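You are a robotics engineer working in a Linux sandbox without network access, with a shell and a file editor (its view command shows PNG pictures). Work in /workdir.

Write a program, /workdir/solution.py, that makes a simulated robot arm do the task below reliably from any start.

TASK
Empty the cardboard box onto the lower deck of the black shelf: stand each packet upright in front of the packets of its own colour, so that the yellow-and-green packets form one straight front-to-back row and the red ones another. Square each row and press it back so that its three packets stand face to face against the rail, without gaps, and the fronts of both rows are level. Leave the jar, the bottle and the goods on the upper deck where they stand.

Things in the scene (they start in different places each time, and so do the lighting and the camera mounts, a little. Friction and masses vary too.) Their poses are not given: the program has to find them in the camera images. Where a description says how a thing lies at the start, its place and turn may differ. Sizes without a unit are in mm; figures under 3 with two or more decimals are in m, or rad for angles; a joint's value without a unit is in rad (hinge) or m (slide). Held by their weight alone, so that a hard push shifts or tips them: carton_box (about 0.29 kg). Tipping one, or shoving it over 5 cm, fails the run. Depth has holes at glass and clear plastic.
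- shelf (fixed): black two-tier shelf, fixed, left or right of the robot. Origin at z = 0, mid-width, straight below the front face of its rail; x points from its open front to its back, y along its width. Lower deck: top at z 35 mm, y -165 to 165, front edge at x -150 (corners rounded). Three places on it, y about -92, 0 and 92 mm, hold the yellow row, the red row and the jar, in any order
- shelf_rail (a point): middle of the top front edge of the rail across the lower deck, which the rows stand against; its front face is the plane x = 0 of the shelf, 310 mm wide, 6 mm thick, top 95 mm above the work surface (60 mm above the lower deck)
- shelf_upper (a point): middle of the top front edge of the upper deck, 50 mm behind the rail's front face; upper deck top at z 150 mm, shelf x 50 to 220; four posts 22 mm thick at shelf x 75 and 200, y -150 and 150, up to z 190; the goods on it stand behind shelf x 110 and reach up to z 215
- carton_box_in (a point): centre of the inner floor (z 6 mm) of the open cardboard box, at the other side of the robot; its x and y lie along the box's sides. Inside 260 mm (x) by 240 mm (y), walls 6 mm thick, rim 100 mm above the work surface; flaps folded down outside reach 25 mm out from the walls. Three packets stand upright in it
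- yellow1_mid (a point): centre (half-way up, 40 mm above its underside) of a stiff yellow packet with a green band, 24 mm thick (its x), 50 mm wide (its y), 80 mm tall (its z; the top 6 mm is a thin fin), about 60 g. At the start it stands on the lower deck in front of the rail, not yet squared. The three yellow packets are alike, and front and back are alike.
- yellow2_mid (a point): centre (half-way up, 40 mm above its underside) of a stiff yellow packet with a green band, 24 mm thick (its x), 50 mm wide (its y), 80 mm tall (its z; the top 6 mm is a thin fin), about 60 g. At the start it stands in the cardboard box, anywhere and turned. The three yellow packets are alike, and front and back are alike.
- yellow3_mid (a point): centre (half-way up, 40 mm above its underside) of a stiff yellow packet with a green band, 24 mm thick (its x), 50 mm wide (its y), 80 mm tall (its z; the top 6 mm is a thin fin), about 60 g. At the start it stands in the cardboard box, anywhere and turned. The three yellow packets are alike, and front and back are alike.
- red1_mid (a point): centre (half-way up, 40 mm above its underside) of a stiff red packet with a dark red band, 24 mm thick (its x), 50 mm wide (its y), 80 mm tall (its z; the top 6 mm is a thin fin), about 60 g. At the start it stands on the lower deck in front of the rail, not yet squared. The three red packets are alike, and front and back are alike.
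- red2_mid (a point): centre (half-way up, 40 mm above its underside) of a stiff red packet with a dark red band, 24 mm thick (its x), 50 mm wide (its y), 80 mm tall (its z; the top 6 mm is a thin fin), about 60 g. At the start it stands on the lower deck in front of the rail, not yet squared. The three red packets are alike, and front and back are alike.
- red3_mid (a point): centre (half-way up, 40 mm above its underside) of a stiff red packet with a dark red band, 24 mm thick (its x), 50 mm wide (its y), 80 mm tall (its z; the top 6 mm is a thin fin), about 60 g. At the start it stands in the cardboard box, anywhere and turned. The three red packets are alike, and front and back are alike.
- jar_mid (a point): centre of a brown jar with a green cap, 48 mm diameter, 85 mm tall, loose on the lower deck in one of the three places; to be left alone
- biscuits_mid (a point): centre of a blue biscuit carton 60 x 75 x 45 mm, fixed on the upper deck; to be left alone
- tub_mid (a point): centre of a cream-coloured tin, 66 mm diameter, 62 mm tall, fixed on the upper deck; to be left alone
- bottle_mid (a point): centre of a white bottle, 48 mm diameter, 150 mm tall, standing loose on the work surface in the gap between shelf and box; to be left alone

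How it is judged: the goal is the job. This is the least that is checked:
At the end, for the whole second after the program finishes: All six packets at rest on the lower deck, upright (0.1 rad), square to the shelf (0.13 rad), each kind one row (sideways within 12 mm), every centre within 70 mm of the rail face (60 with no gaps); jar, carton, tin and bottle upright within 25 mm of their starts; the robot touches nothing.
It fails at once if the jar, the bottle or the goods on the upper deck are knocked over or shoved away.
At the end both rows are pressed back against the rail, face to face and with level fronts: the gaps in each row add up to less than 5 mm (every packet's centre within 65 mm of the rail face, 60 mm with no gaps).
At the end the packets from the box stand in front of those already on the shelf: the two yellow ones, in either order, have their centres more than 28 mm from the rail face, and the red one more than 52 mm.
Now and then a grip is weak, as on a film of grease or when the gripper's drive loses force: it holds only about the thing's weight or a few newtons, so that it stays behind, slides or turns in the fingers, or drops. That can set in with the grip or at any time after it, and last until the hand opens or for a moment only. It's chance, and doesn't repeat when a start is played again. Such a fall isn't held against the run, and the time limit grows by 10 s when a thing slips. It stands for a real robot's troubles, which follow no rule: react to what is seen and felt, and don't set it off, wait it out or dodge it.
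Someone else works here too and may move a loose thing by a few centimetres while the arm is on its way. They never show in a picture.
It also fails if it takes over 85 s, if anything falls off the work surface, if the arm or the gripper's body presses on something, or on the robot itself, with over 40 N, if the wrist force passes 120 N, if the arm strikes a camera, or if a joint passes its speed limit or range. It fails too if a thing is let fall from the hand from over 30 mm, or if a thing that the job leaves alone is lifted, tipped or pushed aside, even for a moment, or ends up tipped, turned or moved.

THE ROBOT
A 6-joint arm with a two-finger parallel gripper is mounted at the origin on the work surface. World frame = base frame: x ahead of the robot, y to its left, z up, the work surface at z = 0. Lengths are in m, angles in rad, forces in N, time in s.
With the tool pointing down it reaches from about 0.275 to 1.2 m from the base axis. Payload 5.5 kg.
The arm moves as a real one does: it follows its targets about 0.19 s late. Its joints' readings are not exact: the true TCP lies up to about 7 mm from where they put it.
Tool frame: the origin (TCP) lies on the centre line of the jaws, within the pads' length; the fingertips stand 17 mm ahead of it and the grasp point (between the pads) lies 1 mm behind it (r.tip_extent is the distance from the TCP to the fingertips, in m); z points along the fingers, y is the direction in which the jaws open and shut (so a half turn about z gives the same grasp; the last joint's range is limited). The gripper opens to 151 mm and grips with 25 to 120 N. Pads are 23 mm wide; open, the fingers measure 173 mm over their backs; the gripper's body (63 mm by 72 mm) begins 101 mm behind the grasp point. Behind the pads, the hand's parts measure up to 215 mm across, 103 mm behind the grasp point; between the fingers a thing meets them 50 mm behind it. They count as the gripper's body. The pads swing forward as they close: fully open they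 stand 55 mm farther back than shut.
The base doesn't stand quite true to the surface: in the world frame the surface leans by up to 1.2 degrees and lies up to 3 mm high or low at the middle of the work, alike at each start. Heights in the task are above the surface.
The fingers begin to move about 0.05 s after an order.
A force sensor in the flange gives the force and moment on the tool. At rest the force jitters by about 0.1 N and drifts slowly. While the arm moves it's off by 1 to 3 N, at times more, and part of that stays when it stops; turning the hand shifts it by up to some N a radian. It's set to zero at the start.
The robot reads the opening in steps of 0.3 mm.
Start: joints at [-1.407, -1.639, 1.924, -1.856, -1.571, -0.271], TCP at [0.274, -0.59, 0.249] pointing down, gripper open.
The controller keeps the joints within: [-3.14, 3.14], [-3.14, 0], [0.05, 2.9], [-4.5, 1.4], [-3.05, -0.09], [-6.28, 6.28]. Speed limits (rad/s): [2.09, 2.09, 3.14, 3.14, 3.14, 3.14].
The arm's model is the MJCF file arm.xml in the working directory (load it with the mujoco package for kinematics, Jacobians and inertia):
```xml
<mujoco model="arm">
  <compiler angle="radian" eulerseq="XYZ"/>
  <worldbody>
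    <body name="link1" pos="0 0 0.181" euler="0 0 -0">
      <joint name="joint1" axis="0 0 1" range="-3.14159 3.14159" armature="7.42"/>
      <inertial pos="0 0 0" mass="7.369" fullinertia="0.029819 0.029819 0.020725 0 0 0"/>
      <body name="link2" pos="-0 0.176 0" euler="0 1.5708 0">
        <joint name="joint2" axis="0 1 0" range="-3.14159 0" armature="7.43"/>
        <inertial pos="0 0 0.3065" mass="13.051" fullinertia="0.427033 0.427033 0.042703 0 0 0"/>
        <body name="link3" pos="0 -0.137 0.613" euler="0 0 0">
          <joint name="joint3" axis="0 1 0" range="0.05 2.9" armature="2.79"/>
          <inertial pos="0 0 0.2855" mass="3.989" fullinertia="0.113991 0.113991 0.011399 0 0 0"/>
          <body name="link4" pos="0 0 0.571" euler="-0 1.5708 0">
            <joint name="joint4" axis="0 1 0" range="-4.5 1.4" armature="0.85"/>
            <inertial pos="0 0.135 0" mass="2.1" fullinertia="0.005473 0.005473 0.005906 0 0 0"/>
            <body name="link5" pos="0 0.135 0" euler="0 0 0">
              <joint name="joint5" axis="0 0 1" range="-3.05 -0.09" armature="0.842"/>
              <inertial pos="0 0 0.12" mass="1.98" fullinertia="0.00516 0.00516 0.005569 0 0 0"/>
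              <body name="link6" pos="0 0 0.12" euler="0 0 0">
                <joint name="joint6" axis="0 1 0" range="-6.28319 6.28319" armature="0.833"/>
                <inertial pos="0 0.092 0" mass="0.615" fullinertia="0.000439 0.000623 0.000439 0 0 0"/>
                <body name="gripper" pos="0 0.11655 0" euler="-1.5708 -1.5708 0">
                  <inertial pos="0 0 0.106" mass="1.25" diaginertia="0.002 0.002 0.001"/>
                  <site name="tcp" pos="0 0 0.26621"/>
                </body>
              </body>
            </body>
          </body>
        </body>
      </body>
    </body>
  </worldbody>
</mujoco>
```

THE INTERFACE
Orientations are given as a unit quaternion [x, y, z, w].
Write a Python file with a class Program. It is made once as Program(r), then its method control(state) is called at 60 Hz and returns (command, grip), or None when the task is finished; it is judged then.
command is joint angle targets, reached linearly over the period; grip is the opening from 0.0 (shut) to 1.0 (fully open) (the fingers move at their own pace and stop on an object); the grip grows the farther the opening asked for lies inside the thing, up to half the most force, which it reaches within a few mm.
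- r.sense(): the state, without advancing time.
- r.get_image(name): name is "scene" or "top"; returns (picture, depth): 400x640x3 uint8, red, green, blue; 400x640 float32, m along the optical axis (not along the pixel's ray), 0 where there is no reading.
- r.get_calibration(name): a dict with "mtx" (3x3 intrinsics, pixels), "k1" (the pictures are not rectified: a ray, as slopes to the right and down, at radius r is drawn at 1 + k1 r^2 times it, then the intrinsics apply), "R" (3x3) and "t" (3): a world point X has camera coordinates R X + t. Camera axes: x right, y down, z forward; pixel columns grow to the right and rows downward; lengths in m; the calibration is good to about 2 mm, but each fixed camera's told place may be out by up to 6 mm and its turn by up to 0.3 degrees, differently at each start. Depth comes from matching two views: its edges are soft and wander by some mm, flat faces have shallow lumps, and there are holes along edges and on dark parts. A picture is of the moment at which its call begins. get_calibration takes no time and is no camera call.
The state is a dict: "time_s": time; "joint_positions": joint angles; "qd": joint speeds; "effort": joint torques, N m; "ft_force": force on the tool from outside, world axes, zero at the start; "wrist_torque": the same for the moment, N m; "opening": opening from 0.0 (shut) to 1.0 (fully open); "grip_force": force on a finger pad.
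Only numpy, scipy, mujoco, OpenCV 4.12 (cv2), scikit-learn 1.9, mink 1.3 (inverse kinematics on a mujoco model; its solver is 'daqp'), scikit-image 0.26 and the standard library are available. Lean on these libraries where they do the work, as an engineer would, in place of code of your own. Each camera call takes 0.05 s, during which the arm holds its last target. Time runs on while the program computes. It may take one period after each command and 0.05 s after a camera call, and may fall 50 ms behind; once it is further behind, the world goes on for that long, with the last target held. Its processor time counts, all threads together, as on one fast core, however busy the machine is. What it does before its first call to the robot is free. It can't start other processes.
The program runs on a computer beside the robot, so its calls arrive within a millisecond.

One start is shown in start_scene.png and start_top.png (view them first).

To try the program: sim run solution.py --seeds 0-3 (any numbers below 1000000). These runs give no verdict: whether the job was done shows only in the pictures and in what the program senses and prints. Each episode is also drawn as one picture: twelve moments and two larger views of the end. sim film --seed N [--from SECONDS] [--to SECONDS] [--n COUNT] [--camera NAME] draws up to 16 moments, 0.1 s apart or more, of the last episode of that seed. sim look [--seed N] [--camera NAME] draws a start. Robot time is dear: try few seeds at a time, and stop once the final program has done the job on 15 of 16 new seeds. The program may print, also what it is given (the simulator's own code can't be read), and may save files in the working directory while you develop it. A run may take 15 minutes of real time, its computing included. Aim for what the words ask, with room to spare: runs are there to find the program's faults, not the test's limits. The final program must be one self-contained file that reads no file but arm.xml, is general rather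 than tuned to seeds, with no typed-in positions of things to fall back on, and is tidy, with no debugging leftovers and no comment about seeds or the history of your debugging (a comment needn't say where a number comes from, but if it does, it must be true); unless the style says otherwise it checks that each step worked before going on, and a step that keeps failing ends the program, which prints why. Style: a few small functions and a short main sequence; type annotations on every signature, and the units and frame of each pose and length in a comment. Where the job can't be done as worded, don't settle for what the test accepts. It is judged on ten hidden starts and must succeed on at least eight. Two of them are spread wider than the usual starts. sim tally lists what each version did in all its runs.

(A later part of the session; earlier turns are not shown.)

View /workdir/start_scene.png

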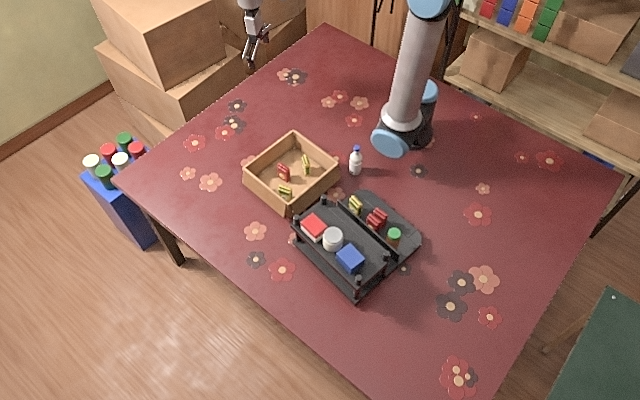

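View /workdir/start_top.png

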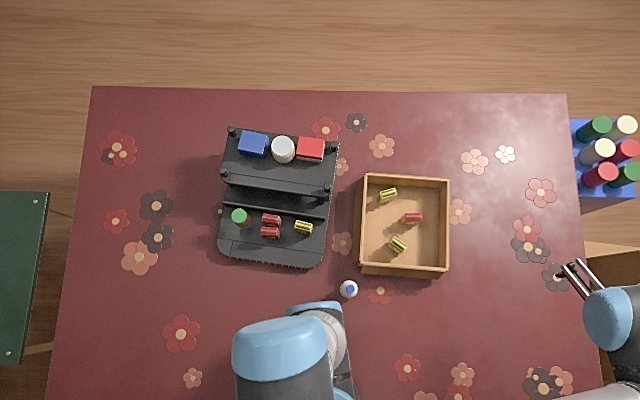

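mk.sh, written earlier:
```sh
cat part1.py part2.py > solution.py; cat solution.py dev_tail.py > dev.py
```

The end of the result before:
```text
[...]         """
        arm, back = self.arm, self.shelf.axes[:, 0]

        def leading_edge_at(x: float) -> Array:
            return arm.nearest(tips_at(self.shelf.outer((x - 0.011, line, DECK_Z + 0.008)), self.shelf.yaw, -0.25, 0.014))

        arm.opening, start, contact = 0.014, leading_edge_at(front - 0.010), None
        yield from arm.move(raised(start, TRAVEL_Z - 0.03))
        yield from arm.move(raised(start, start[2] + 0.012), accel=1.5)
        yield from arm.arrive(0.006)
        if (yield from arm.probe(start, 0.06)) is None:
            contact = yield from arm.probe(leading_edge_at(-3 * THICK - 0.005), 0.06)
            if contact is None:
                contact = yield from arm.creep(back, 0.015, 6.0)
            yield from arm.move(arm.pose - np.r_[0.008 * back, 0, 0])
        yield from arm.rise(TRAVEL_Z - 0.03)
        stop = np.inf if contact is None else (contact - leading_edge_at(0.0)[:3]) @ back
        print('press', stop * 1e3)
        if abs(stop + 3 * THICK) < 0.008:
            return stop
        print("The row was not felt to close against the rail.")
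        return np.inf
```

```bash
cd /workdir && cat -n part1.py
```

```bash
cd /workdir && cat -n part2.py
```

```bash
cd /workdir && cat mk.sh dev_tail.py topple_tail.py; sim tally
```

```text
     1	"""Move three packets from a box to a shelf and press the two rows back against its rail.
     2	
     3	Lengths are in m, angles in rad, forces in N, times in s. Positions are in the surface frame unless
     4	a comment names another: the robot's base frame, tilted and lifted so that z = 0 is the work surface.
     5	The shelf frame has its origin below the rail's front face, x towards the back, y along the rail.
     6	"""
     7	from __future__ import annotations
     8	
     9	import functools
    10	import itertools
    11	from dataclasses import dataclass, field
    12	from typing import Any, Callable, Generator, Iterable
    13	
    14	import cv2
    15	import mink
    16	import mujoco
    17	import numpy as np
    18	from scipy import ndimage
    19	from scipy.interpolate import CubicSpline
    20	from scipy.optimize import least_squares, nnls
    21	
    22	Array = np.ndarray
    23	Steps = Generator[None, None, Any]  # a routine that yields once per control period
    24	
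    25	# The things, m. Heights are above the work surface.
    26	THICK, WIDE, TALL, FIN = 0.024, 0.050, 0.080, 0.006  # a packet
    27	BODY = np.array([THICK, WIDE, TALL - FIN]) / 2  # half sizes of a packet without its fin
    28	DECK_Z, BOX_FLOOR_Z, RIM_Z, UPPER_Z = 0.035, 0.006, 0.100, 0.150
    29	DECK_FRONT, UPPER_FRONT, SHELF_BACK, SHELF_HALF_WIDTH = -0.150, 0.050, 0.220, 0.165  # shelf frame
    30	LANES = np.array([-0.092, 0.0, 0.092])  # shelf y of the three places
    31	BOX_HALF, FLAP = np.array([0.133, 0.123]), 0.025  # box frame, to the middle of the walls; reach of the flaps
    32	JAR_TOP, BOTTLE_TOP, ROUND_RADIUS = 0.120, 0.150, 0.024
    33	REACH = 0.9  # things are sought within this distance of the base
    34	DEBUG=False
    35	POOR_FIT = 0.12  # share of a colour patch that upright packets may leave unexplained
    36	COLOURS = {"yellow": (1, 0.05), "red": (-1, 0.11)}  # sign and least share of each kind's excess green
    37	
    38	# The robot.
    39	RATE = 60  # commands per second
    40	FULL_OPENING = 0.151
    41	JOINT_SPEEDS = 0.7 * np.array([2.09, 2.09, 3.14, 3.14, 3.14, 3.14])  # rad/s, the share of the limits in use
    42	TRAVEL_Z = 0.225  # TCP height at which the hand, and a packet in it, pass over the bottle
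    43	PARK = (0.14, 0.30, TRAVEL_Z)  # TCP position at which the arm hides nothing from the cameras
    44	SQUEEZE = 0.008  # how far inside a packet the jaws are sent to grip it
    45	POLISH_UNTIL = 70.0  # after this time there is none left to mend a row that is only slightly crooked
    46	MAX_TILT = 0.95  # of the hand, from the vertical
    47	
    48	SIGNS = np.array(list(itertools.product((-1, 1), repeat=3)))
    49	X, Y, Z = np.eye(3)
    50	
    51	
    52	class Failure(Exception):
    53	    """The job cannot go on; the message says why."""
    54	
    55	
    56	# ---------------------------------------------------------------- geometry
    57	
    58	def turn(yaw: float, tilt: float = 0.0, roll: float = 0.0) -> Array:
    59	    """Rotation matrix: yaw about z, then tilt about the new y, then roll about the new z."""
    60	    return cv2.Rodrigues(yaw * Z)[0] @ cv2.Rodrigues(tilt * Y)[0] @ cv2.Rodrigues(roll * Z)[0]
    61	
    62	
    63	def half_turn(angle: float) -> float:
    64	    """The angle, give or take half turns, that lies within a quarter turn of zero."""
    65	    return (angle + np.pi / 2) % np.pi - np.pi / 2
    66	
    67	
    68	@dataclass
    69	class Block:
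    70	    """A cuboid: centre (m), axes (columns) and half sizes (m). Also serves as a frame."""
    71	    centre: Array
    72	    axes: Array
    73	    half: Array = field(default_factory=lambda: np.zeros(3))
    74	
    75	    @property
    76	    def yaw(self) -> float:
    77	        return float(np.arctan2(-self.axes[0, 1], self.axes[1, 1]))
    78	
    79	    def outer(self, points: Any) -> Array:
    80	        return self.centre + np.asarray(points) @ self.axes.T
    81	
    82	    def inner(self, points: Array) -> Array:
    83	        return (points - self.centre) @ self.axes
    84	
    85	    def corners(self) -> Array:
    86	        return self.outer(SIGNS * self.half)
    87	
    88	    def part(self, low: Any, high: Any) -> Block:
    89	        """The cuboid between two corners given in this block's frame."""
    90	        return Block(self.outer(np.add(low, high) / 2), self.axes, np.abs(np.subtract(high, low)) / 2)
    91	
    92	    def distance(self, points: Array) -> Array:
    93	        """Distance of each point from the cuboid, negative inside."""
    94	        excess = np.abs(self.inner(points)) - self.half
    95	        return np.linalg.norm(np.maximum(excess, 0), axis=-1) + np.minimum(excess.max(-1), 0)
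    96	
    97	
    98	ORIGIN = Block(np.zeros(3), np.eye(3))
    99	
   100	
   101	@dataclass
   102	class Packet:
   103	    colour: str
   104	    body: Block  # x through its thickness, y along its width, z towards the fin
   105	
   106	    @property
   107	    def upright(self) -> bool:
   108	        return self.body.axes[2, 2] > 0.95
   109	
   110	
   111	def fingertip(opening: float) -> float:
   112	    """How far the fingertips stand ahead of the TCP; the pads swing on 80 mm links."""
   113	    return 0.017 - 0.080 + float(np.sqrt(0.080**2 - (opening / 2)**2))
   114	
   115	
   116	def hand_parts(opening: float) -> list[tuple[int, Block]]:
   117	    """The gripper in the tool frame, as (shade, cuboid): 0 black, 1 pale links, 2 pale housing."""
   118	    def bar(start: Any, span: Array, half_x: float, half_y: float, overhang: float = 0.0) -> Block:
   119	        length = np.linalg.norm(span)
   120	        axes = np.column_stack([X, np.cross(span / length, X), span / length])
   121	        return Block(start + span / 2, axes, np.array([half_x, half_y, length / 2 + overhang]))
   122	
   123	    parts = [(0, bar(-0.160 * Z, 0.042 * Z, 0.017, 0.032)), (0, bar(-0.118 * Z, 0.014 * Z, 0.008, 0.012)),
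   124	             (2, bar(-0.220 * Z, 0.060 * Z, 0.022, 0.036))]
   125	    for side in (Y, -Y):
   126	        link = side * opening / 2 + (fingertip(opening) + 0.063) * Z
   127	        pivot = 0.0115 * side - 0.107 * Z
   128	        parts += [(0, bar(side * (opening / 2 + 0.0055) + fingertip(opening) * Z, -0.038 * Z, 0.0115, 0.0055)),
   129	                  (0, bar(pivot, link, 0.006, 0.005, 0.004)),
   130	                  (0, bar(pivot + link, 0.0125 * side - 0.022 * Z, 0.007, 0.006, 0.002))]
   131	        parts += [(1, bar(x * X + 0.024 * side - 0.129 * Z, link, 0.0015, 0.008, 0.007)) for x in (-0.019, 0.019)]
   132	    return parts
   133	
   134	
   135	# ---------------------------------------------------------------- cameras
   136	
   137	@dataclass
   138	class View:
   139	    """One picture with, for each pixel, its point (m; depth holes filled) and its excess green."""
   140	    rgb: Array
   141	    points: Array
   142	    green: Array
   143	
   144	
   145	class Camera:
   146	    """A fixed camera; `frame` is its pose, in the base frame until `settle` moves it to another."""
   147	
   148	    def __init__(self, calibration: dict[str, Any]) -> None:
   149	        self.focal, self.middle = np.diag(calibration["mtx"])[:2], calibration["mtx"][:2, 2]
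   150	        self.k1 = calibration["k1"]
   151	        self.frame = Block(-calibration["R"].T @ calibration["t"], calibration["R"].T)
   152	        pixels = np.dstack(np.meshgrid(np.arange(640.0), np.arange(400.0)))
   153	        slopes = cv2.undistortPoints(pixels.reshape(-1, 1, 2), calibration["mtx"], np.array([self.k1, 0, 0, 0]))
   154	        self.slopes = np.dstack([slopes.reshape(400, 640, 2), np.ones((400, 640))])
   155	        self.rays = (self.slopes @ self.frame.axes.T).astype(np.float32)
   156	        self.depth_gain = np.ones((400, 640), np.float32)
   157	
   158	    def project(self, points: Array) -> Array:
   159	        local = self.frame.inner(points)
   160	        slopes = local[..., :2] / local[..., 2:]
   161	        return slopes * (1 + self.k1 * (slopes**2).sum(-1, keepdims=True)) * self.focal + self.middle
   162	
   163	    def at_height(self, mask: Array, height: float) -> Array:
   164	        """Where the rays of the masked pixels cross the plane z = height."""
   165	        rays = self.rays[mask]
   166	        return self.frame.centre + rays * ((height - self.frame.centre[2]) / rays[:, 2:])
   167	
   168	    def surface(self, depth: Array) -> tuple[Array, Array]:
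   169	        """The work surface as z = (x, y, 1) . plane, and the mask of the pixels that show it."""
   170	        points = self.frame.centre + self.rays[::4, ::4] * depth[::4, ::4, None]
   171	        design, height = np.dstack([points[..., :2], np.ones(points.shape[:2])]), points[..., 2]
   172	        reach = (depth[::4, ::4] > 0) & (np.linalg.norm(points[..., :2], axis=-1) < 0.95)
   173	        plane = np.zeros(3)
   174	        for band in (0.03, 0.015, 0.01, 0.008):
   175	            on = reach & (np.abs(height - design @ plane) < band)
   176	            plane = np.linalg.lstsq(design[on], height[on], rcond=None)[0]
   177	        mask = np.zeros(depth.shape, bool)
   178	        mask[::4, ::4] = on
   179	        return plane, mask
   180	
   181	    def settle(self, frame: Block, depth: Array) -> None:
   182	        """Take a new pose, and scale the depth so that the work surface comes out at z = 0."""
   183	        on = self.surface(depth)[1]
   184	        self.frame, self.rays = frame, (self.slopes @ frame.axes.T).astype(np.float32)
   185	        gain = -frame.centre[2] / self.rays[on][:, 2] / depth[on]
   186	        self.depth_gain = (self.slopes @ np.linalg.lstsq(self.slopes[on], gain, rcond=None)[0]).astype(np.float32)
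   187	
   188	    def view(self, picture: Array, depth: Array) -> View:
   189	        for _ in range(3):
   190	            depth = np.where(depth > 0, depth, cv2.dilate(depth, np.ones((3, 3))))
   191	        depth = cv2.medianBlur(depth, 3) * self.depth_gain
   192	        rgb = cv2.GaussianBlur(picture.astype(np.float32), (0, 0), 1.0)
   193	        points = self.frame.centre.astype(np.float32) + self.rays * depth[..., None]
   194	        return View(rgb, points, picture @ np.float32([-1, 2, -1]))
   195	
   196	
   197	def window(pixels: Array, margin: int) -> tuple[tuple[slice, slice], Array]:
   198	    """The part of a picture around some pixels, and the (column, row) of each pixel in it."""
   199	    low = np.maximum(pixels.min(0).astype(int) - margin, 0)
   200	    high = np.minimum(pixels.max(0).astype(int) + margin + 1, (640, 400))
   201	    grid = np.dstack(np.meshgrid(np.arange(low[0], high[0]), np.arange(low[1], high[1])))
   202	    return (slice(low[1], high[1]), slice(low[0], high[0])), grid
   203	
   204	
   205	def coverage(pixels: Array, grid: Array, softness: float = 0.6) -> Array:
   206	    """How far (0 to 1) the convex hull of some pixels covers each pixel of the grid."""
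   207	    hull = pixels[cv2.convexHull(pixels.astype(np.float32), returnPoints=False)[:, 0]]
   208	    edges = np.roll(hull, -1, 0) - hull
   209	    inward = edges[:, ::-1] * (-1, 1) / np.linalg.norm(edges, axis=1, keepdims=True)
   210	    depth = (inward @ grid.reshape(-1, 2).T - (inward * hull).sum(1, keepdims=True)).min(0)
   211	    return (0.5 + 0.5 * np.tanh(depth / (2 * softness))).reshape(grid.shape[:2])
   212	
   213	
   214	def blobs(mask: Array, least: int, slivers: int = 3) -> list[Array]:
   215	    """The mask's connected parts of at least `least` pixels, largest first, without thin slivers."""
   216	    opened = cv2.morphologyEx(mask.astype(np.uint8), cv2.MORPH_OPEN, np.ones((slivers, slivers)))
   217	    _, labels, stats, _ = cv2.connectedComponentsWithStats(opened)
   218	    areas = stats[1:, cv2.CC_STAT_AREA]
   219	    return [labels == i + 1 for i in np.argsort(-areas) if areas[i] >= least]
   220	
   221	
   222	def rectangle(points: Array) -> tuple[Array, float]:
   223	    """Centre (x, y) and direction of the longer side of the least rectangle around some points."""
   224	    centre, size, angle = cv2.minAreaRect(points[:, :2].astype(np.float32))
   225	    return np.array(centre), half_turn(np.radians(angle + 90 * (size[1] > size[0])))
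   226	
   227	
   228	def spot_hand(camera: Camera, picture: Array, background: Array, tool: Block, opening: float) -> Array:
   229	    """Pixel of the TCP: where a drawing of the hand over the background best matches the picture."""
   230	    parts = [(shade, tool.outer(part.corners())) for shade, part in hand_parts(opening)]
   231	    facing = np.sign(tool.inner(camera.frame.centre)[0]) * tool.axes[:, 0]
   232	    area, grid = window(camera.project(tool.outer([-0.075 * Z])), 38)
   233	    layers = np.zeros((*grid.shape[:2], 3))
   234	    for shade, corners in sorted(parts, key=lambda part: part[1].mean(0) @ facing):
   235	        layers += coverage(camera.project(corners), grid, 0.35)[..., None] * (np.eye(3)[shade] - layers)
   236	    seen, behind = (cv2.GaussianBlur(image[area].astype(float), (0, 0), 0.6).reshape(-1, 3)
   237	                    for image in (picture, background))
   238	
   239	    def misfit(shift: Any) -> Array:
   240	        cover = ndimage.shift(layers, (shift[1], shift[0], 0), order=1, mode="nearest").reshape(-1, 3)
   241	        hand = seen - behind * (1 - cover.sum(1, keepdims=True))
   242	        return (hand - cover @ np.linalg.solve(cover.T @ cover + 1e-3 * np.eye(3), cover.T @ hand)).ravel()
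   243	
   244	    guess = min(itertools.product(np.arange(-7.5, 8, 2.5), repeat=2), key=lambda s: np.abs(misfit(s)).sum())
   245	    return camera.project(tool.centre) + least_squares(misfit, guess, loss="soft_l1", f_scale=15, ftol=1e-4).x
   246	
   247	
   248	def match_hand(camera: Camera, tcps: Array, pixels: Array) -> Block:
   249	    """The camera pose, shifted and turned about the vertical, that draws the TCPs at these pixels."""
   250	    def moved(change: Array) -> Block:
   251	        return Block(camera.frame.centre + change[:3], turn(change[3]) @ camera.frame.axes)
   252	
   253	    def misfit(change: Array) -> Array:
   254	        drawn = camera.project(camera.frame.outer(moved(change).inner(tcps)))
   255	        return np.r_[(drawn - pixels).ravel() / 0.3, change / (0.01, 0.01, 0.005, 0.007)]
   256	
   257	    fit = least_squares(misfit, np.zeros(4), x_scale=0.01)
   258	    if np.abs(fit.fun).max() > 5:
   259	        raise Failure("the hand is not where the top camera should see it")
   260	    return moved(fit.x)
   261	
   262	
   263	# ---------------------------------------------------------------- finding the things
   264	
   265	def fit_outline(camera: Camera, mask: Array, solids: list[Array], guess: Array) -> tuple[float, Block]:
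   266	    """Misfit and frame of convex solids (corners in that frame) that fill a mask, from a rough (x, y, yaw)."""
   267	    def frame(pose: Array) -> Block:
   268	        return Block(np.r_[pose[:2], 0], turn(pose[2]))
   269	
   270	    def misfit(pose: Array) -> Array:
   271	        return (np.max([coverage(camera.project(frame(pose).outer(s)), grid) for s in solids], 0) - mask[area]).ravel()
   272	
   273	    area, grid = window(camera.project(frame(guess).outer(np.vstack(solids))), 8)
   274	    fit = least_squares(misfit, guess, x_scale=(0.003, 0.003, 0.02), ftol=1e-3)
   275	    return 2 * fit.cost - mask[area].sum(), frame(fit.x)
   276	
   277	
   278	def find_shelf(camera: Camera, view: View) -> Block:
   279	    """The shelf frame, from its two grey decks."""
   280	    grey = np.ptp(view.rgb, axis=-1) < 12 + 0.05 * view.rgb.sum(-1)
   281	    decks = [blobs(grey & (np.abs(view.points[..., 2] - z) < 0.012), 1500, 5) for z in (DECK_Z, UPPER_Z)]
   282	    if not all(decks):
   283	        raise Failure("the shelf was not found")
   284	    lower, upper = camera.at_height(decks[0][0], DECK_Z), camera.at_height(decks[1][0], UPPER_Z)
   285	    middle, yaw = rectangle(np.vstack([lower, upper]))
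   286	    back = upper.mean(0) - lower.mean(0)
   287	    yaw += np.pi / 2 * np.round((np.arctan2(back[1], back[0]) - yaw) / (np.pi / 2))
   288	    slabs = [ORIGIN.part((front, -SHELF_HALF_WIDTH, z - 0.008), (SHELF_BACK, SHELF_HALF_WIDTH, z)).corners()
   289	             for front, z in ((DECK_FRONT, DECK_Z), (UPPER_FRONT, UPPER_Z))]
   290	    not_table = view.green > -np.minimum(0.06 * view.rgb.sum(-1), 28)
   291	    return fit_outline(camera, not_table, slabs, np.r_[middle - turn(yaw)[:2, 0] * (DECK_FRONT + SHELF_BACK) / 2, yaw])[1]
   292	
   293	
   294	def find_box(camera: Camera, view: View) -> Block:
   295	    """The box frame, on the work surface, from its cardboard-coloured rim and flaps."""
   296	    red, green, blue = np.moveaxis(view.rgb, -1, 0)
   297	    card = (red > 1.08 * green) & (green > 1.1 * blue) & (np.abs(view.green) < 0.07 * (red + green + blue))
   298	    height = view.points[..., 2]
   299	    found = blobs(card & (height > -0.02) & (height < RIM_Z + 0.02), 3000, 1)
   300	    if not found:
   301	        raise Failure("the box was not found")
   302	    middle, yaw = rectangle(camera.at_height(found[0] & (height > RIM_Z - 0.02), RIM_Z))
   303	    rim = np.c_[SIGNS[::2, :2] * (BOX_HALF + 0.006), np.full(4, RIM_Z)]
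   304	    outline = np.vstack([rim] + [rim + SIGNS[::2] * ((FLAP - 0.003) * out + 0.040 * Z) for out in (X, Y)])
   305	    filled = ndimage.binary_fill_holes(found[0])
   306	    fits = [fit_outline(camera, filled, [outline], np.r_[middle, yaw + extra]) for extra in (0, np.pi / 2)]
   307	    return min(fits, key=lambda fit: fit[0])[1]
   308	
   309	
   310	def find_capped(camera: Camera, view: View, channel: int, top: float, shelf: Block) -> Block | None:
   311	    """The jar (green cap, channel 1) or the bottle (blue cap, channel 2), `top` high, as a column."""
   312	    red, _, blue = np.moveaxis(view.rgb, -1, 0)
   313	    tinted = (view.rgb[..., channel] > 1.25 * red + 5) & (view.rgb[..., channel] >= blue)
   314	    tinted &= np.abs(view.points[..., 2] - top) < 0.03
   315	    for blob in blobs(tinted, 12):
   316	        centre = camera.at_height(blob, top).mean(0)
   317	        x, y, _ = shelf.inner(centre)
   318	        if np.linalg.norm(centre) < REACH and (x < UPPER_FRONT or abs(y) > SHELF_HALF_WIDTH):
   319	            return Block(centre * (1, 1, 0.5), shelf.axes, np.array([ROUND_RADIUS, ROUND_RADIUS, top / 2]))
   320	    return None
   321	
   322	
   323	def floor_under(points: Array, shelf: Block, box: Block) -> Array:
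   324	    """Height of what a thing at each point rests on: the lower deck, the box's floor or the table."""
   325	    x, y, _ = np.moveaxis(shelf.inner(points), -1, 0)
   326	    on_deck = (x > DECK_FRONT) & (x < SHELF_BACK) & (np.abs(y) < SHELF_HALF_WIDTH)
   327	    return DECK_Z * on_deck + BOX_FLOOR_Z * (np.abs(box.inner(points)[..., :2]) < BOX_HALF).all(-1)
   328	
   329	
   330	def resting(pose: Array, floor: float) -> Block:
   331	    """A packet's body at (x, y, yaw, tilt, roll), touching the floor."""
   332	    axes = turn(*pose[2:])
   333	    return Block(np.r_[pose[:2], floor + np.abs(axes[2]) @ BODY], axes, BODY)
   334	
   335	
   336	@dataclass
   337	class Patch:
   338	    """A patch of one packet colour in the top camera's view, over a floor of known height."""
   339	    camera: Camera
   340	    view: View
   341	    mask: Array
   342	    tint: Array
   343	    floor: float
   344	    back: Array  # the direction of the rows
   345	
   346	    def guess(self, mask: Array, count: int, tilt: float = 0.0, roll: float = 0.0) -> list[Array]:
   347	        """Rough poses of `count` packets that share the masked pixels; several upright ones form a row."""
   348	        def long_axis(points: Array) -> Array:
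   349	            return np.r_[np.linalg.eigh(np.cov(points[:, :2].T))[1][:, 1], 0]
   350	
   351	        height = resting(np.array([0, 0, 0, tilt, roll]), self.floor).corners()[:, 2].max() - 0.008
   352	        tops = self.camera.at_height(mask, height)
   353	        in_row = tilt == 0 and self.floor == DECK_Z and (count > 1 or mask.sum() > 280)
   354	        poses = []
   355	        for piece in np.array_split(tops[np.argsort(tops @ (self.back if in_row else long_axis(tops)))], count):
   356	            heading = self.back if in_row else long_axis(piece) if tilt else np.cross(long_axis(piece), Z)
   357	            poses.append(np.r_[piece.mean(0)[:2], np.arctan2(heading[1], heading[0]), tilt, roll])
   358	        return poses
   359	
   360	    def fit(self, guesses: list[Array]) -> tuple[float, list[Block]]:
   361	        """Misfit and bodies of the packets that best draw the patch: bright upper faces over dimmer sides.
   362	
   363	        Depth is too soft to place a packet, so it steers only leaning ones, and judges the height of all.
   364	        """
   365	        area, grid = window(np.argwhere(self.mask)[:, ::-1], 7)
   366	        mask, start = self.mask[area], np.array(guesses)
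   367	        core, fallen = ndimage.binary_erosion(mask, iterations=2), start[:, 3].any()
   368	        seen = self.tint[area] * ndimage.binary_dilation(mask, iterations=3) / (np.percentile(self.tint[self.mask], 75) + 1)
   369	        if fallen:
   370	            seen = np.minimum(ndimage.grey_closing(seen, 11, mode="constant") / 0.85, 1)  # paints over the band and the label
   371	        seen = seen.ravel()
   372	        points = self.view.points[area][core]
   373	        leaning = np.abs(np.sin(2 * start[:, 3])) > 0.1
   374	        free = np.column_stack([np.ones((len(start), 3), bool), leaning, np.zeros_like(leaning)])
   375	        scale = np.broadcast_to((0.003, 0.003, 0.1, 0.1, 0), start.shape)[free]
   376	
   377	        def bodies(change: Array) -> list[Block]:
   378	            poses = start.copy()
   379	            poses[free] += change * scale
   380	            return [resting(pose, self.floor) for pose in poses]
   381	
   382	        def misfit(change: Array) -> Array:
   383	            tops, whole, slope = 0.0, 0.0, np.zeros(0)
   384	            for body, leans in zip(bodies(change), leaning):
   385	                corners, up = self.camera.project(body.corners()), np.abs(body.axes[2]).argmax()
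   386	                tops = tops + coverage(corners[SIGNS[:, up] * body.axes[2, up] > 0], grid)
   387	                whole = whole + (outline := coverage(corners, grid))
   388	                if leans:
   389	                    slope = np.r_[slope, body.distance(points) * outline[core] / 0.03]
   390	            shapes = np.column_stack([tops.ravel(), np.minimum(whole, 1).ravel()])
   391	            return np.r_[shapes @ nnls(shapes, seen)[0] - seen, 2 * np.maximum(tops - 1, 0).ravel(), slope, 0.15 * change]
   392	
   393	        fit = least_squares(misfit, np.zeros(free.sum()), ftol=2e-3, max_nfev=15)
   394	        top = max(body.corners()[:, 2].max() for body in bodies(fit.x))
   395	        too_high = (top - np.percentile(points[:, 2], 92)) / 0.045
   396	        return 2 * fit.cost / (seen @ seen) + too_high**2 + 0.04 * fallen + 0.05 * leaning.any(), bodies(fit.x)
   397	
   398	    def readings(self) -> list[tuple[float, list[Block]]]:
   399	        """Fits of no packet, of up to three upright ones and, if those are poor, of arrangements with fallen ones."""
   400	        size, tall = self.mask.sum(), self.mask & (self.view.points[..., 2] > self.floor + 0.060)
   401	        counts = [n for n in (1, 2, 3) if size > 150 * (n - 1) and tall.sum() > 15]
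   402	        fits = [self.fit(self.guess(self.mask, n)) for n in counts]
   403	        if min((cost for cost, _ in fits), default=1.0) > POOR_FIT:
   404	            low = blobs(self.mask & ~ndimage.binary_dilation(tall, iterations=3), 40)
   405	            for tilt, roll in ((np.pi / 2, 0), (np.pi / 2, np.pi / 2), (0.8, 0), (-0.8, 0)):
   406	                fits += [self.fit(self.guess(self.mask, n, tilt, roll)) for n in (1, 2) if size > 600 * (n - 1)]
   407	                if low and tall.sum() > 40:
   408	                    fits += [self.fit(self.guess(tall, n) + self.guess(low[0], 1, tilt, roll)) for n in (1, 2) if size > 300 * n]
   409	        if DEBUG: print('   ',size,[round(float(c),3) for c,_ in fits])
   410	        best = [min((fit for fit in fits if len(fit[1]) == n), key=lambda fit: fit[0], default=None) for n in (1, 2, 3)]
   411	        return [(0.002 * size, [])] + [(cost, [self.fin_forward(body) for body in bodies]) for cost, bodies in filter(None, best)]
   412	
   413	    def fin_forward(self, body: Block) -> Block:
   414	        """A fallen body turned so that z points at the fin: faces are darker near it, narrow sides far from it."""
   415	        if body.axes[2, 2] > 0.8:
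   416	            return body
   417	        up = np.abs(body.axes[2, :2]).argmax()
   418	        face = np.sign(body.axes[2, up]) * BODY[up] * np.eye(3)[up]
   419	        ends = [self.camera.project(body.outer(face + np.outer(side * np.linspace(0.014, 0.024, 5) + side * 0.007 * up, Z))) for side in (1, -1)]
   420	        ahead, behind = (ndimage.map_coordinates(self.view.rgb.sum(-1), end.T[::-1], order=1).mean() for end in ends)
   421	        axes = body.axes if (ahead < behind) == (up == 0) else body.axes * (1, -1, -1)
   422	        return Block(body.centre - axes[:, 2] * FIN / 3, axes, BODY)  # the patch included most of the fin
   423	
   424	
   425	def find_packets(camera: Camera, view: View, shelf: Block, box: Block, jar: Block | None, held: str) -> list[Packet]:
   426	    """All packets in view, preferring readings with three of a colour, or two of the one `held` in the hand."""
   427	    x, y, height = np.moveaxis(view.points, -1, 0)
   428	    floor = floor_under(view.points, shelf, box)
   429	    possible = ((height > 0.012) | (floor > 0)) & (height < 0.135) & (np.hypot(x, y) < REACH)
   430	    if jar is not None:
   431	        off_cap = np.linalg.norm(camera.at_height(possible, JAR_TOP)[:, :2] - jar.centre[:2], axis=1) > ROUND_RADIUS + 0.010
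   432	        possible[possible] = off_cap
   433	    over_table = {"yellow": view.rgb[..., 1] - view.rgb[..., 2],  # tints in which the red table itself is zero
   434	                  "red": -view.green - cv2.medianBlur(np.clip(-view.green, 0, 255).astype(np.uint8), 51)}
   435	    packets = []
   436	    for colour, (sign, share) in COLOURS.items():
   437	        coloured = possible & (cv2.blur(sign * view.green, (3, 3)) > share * view.rgb.sum(-1) + 5)
   438	        patches = []
   439	        for mask in blobs(ndimage.binary_fill_holes(coloured), 70, 5)[:5]:
   440	            level = float(np.percentile(floor[mask], 50, method="nearest"))
   441	            tint = np.maximum(sign * view.green if level else over_table[colour], 0)
   442	            patches.append(Patch(camera, view, mask, tint, level, shelf.axes[:, 0]))
   443	
   444	        def misfit(choice: tuple[tuple[float, list[Block]], ...]) -> float:
   445	            missing = 3 - (colour == held) - sum(len(bodies) for _, bodies in choice)
   446	            return sum(cost for cost, _ in choice) + 0.15 * missing if missing >= 0 else np.inf
   447	
   448	        best = min(itertools.product(*(patch.readings() for patch in patches)), key=misfit)
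   449	        packets += [Packet(colour, body) for _, bodies in best for body in bodies]
   450	    return packets
```

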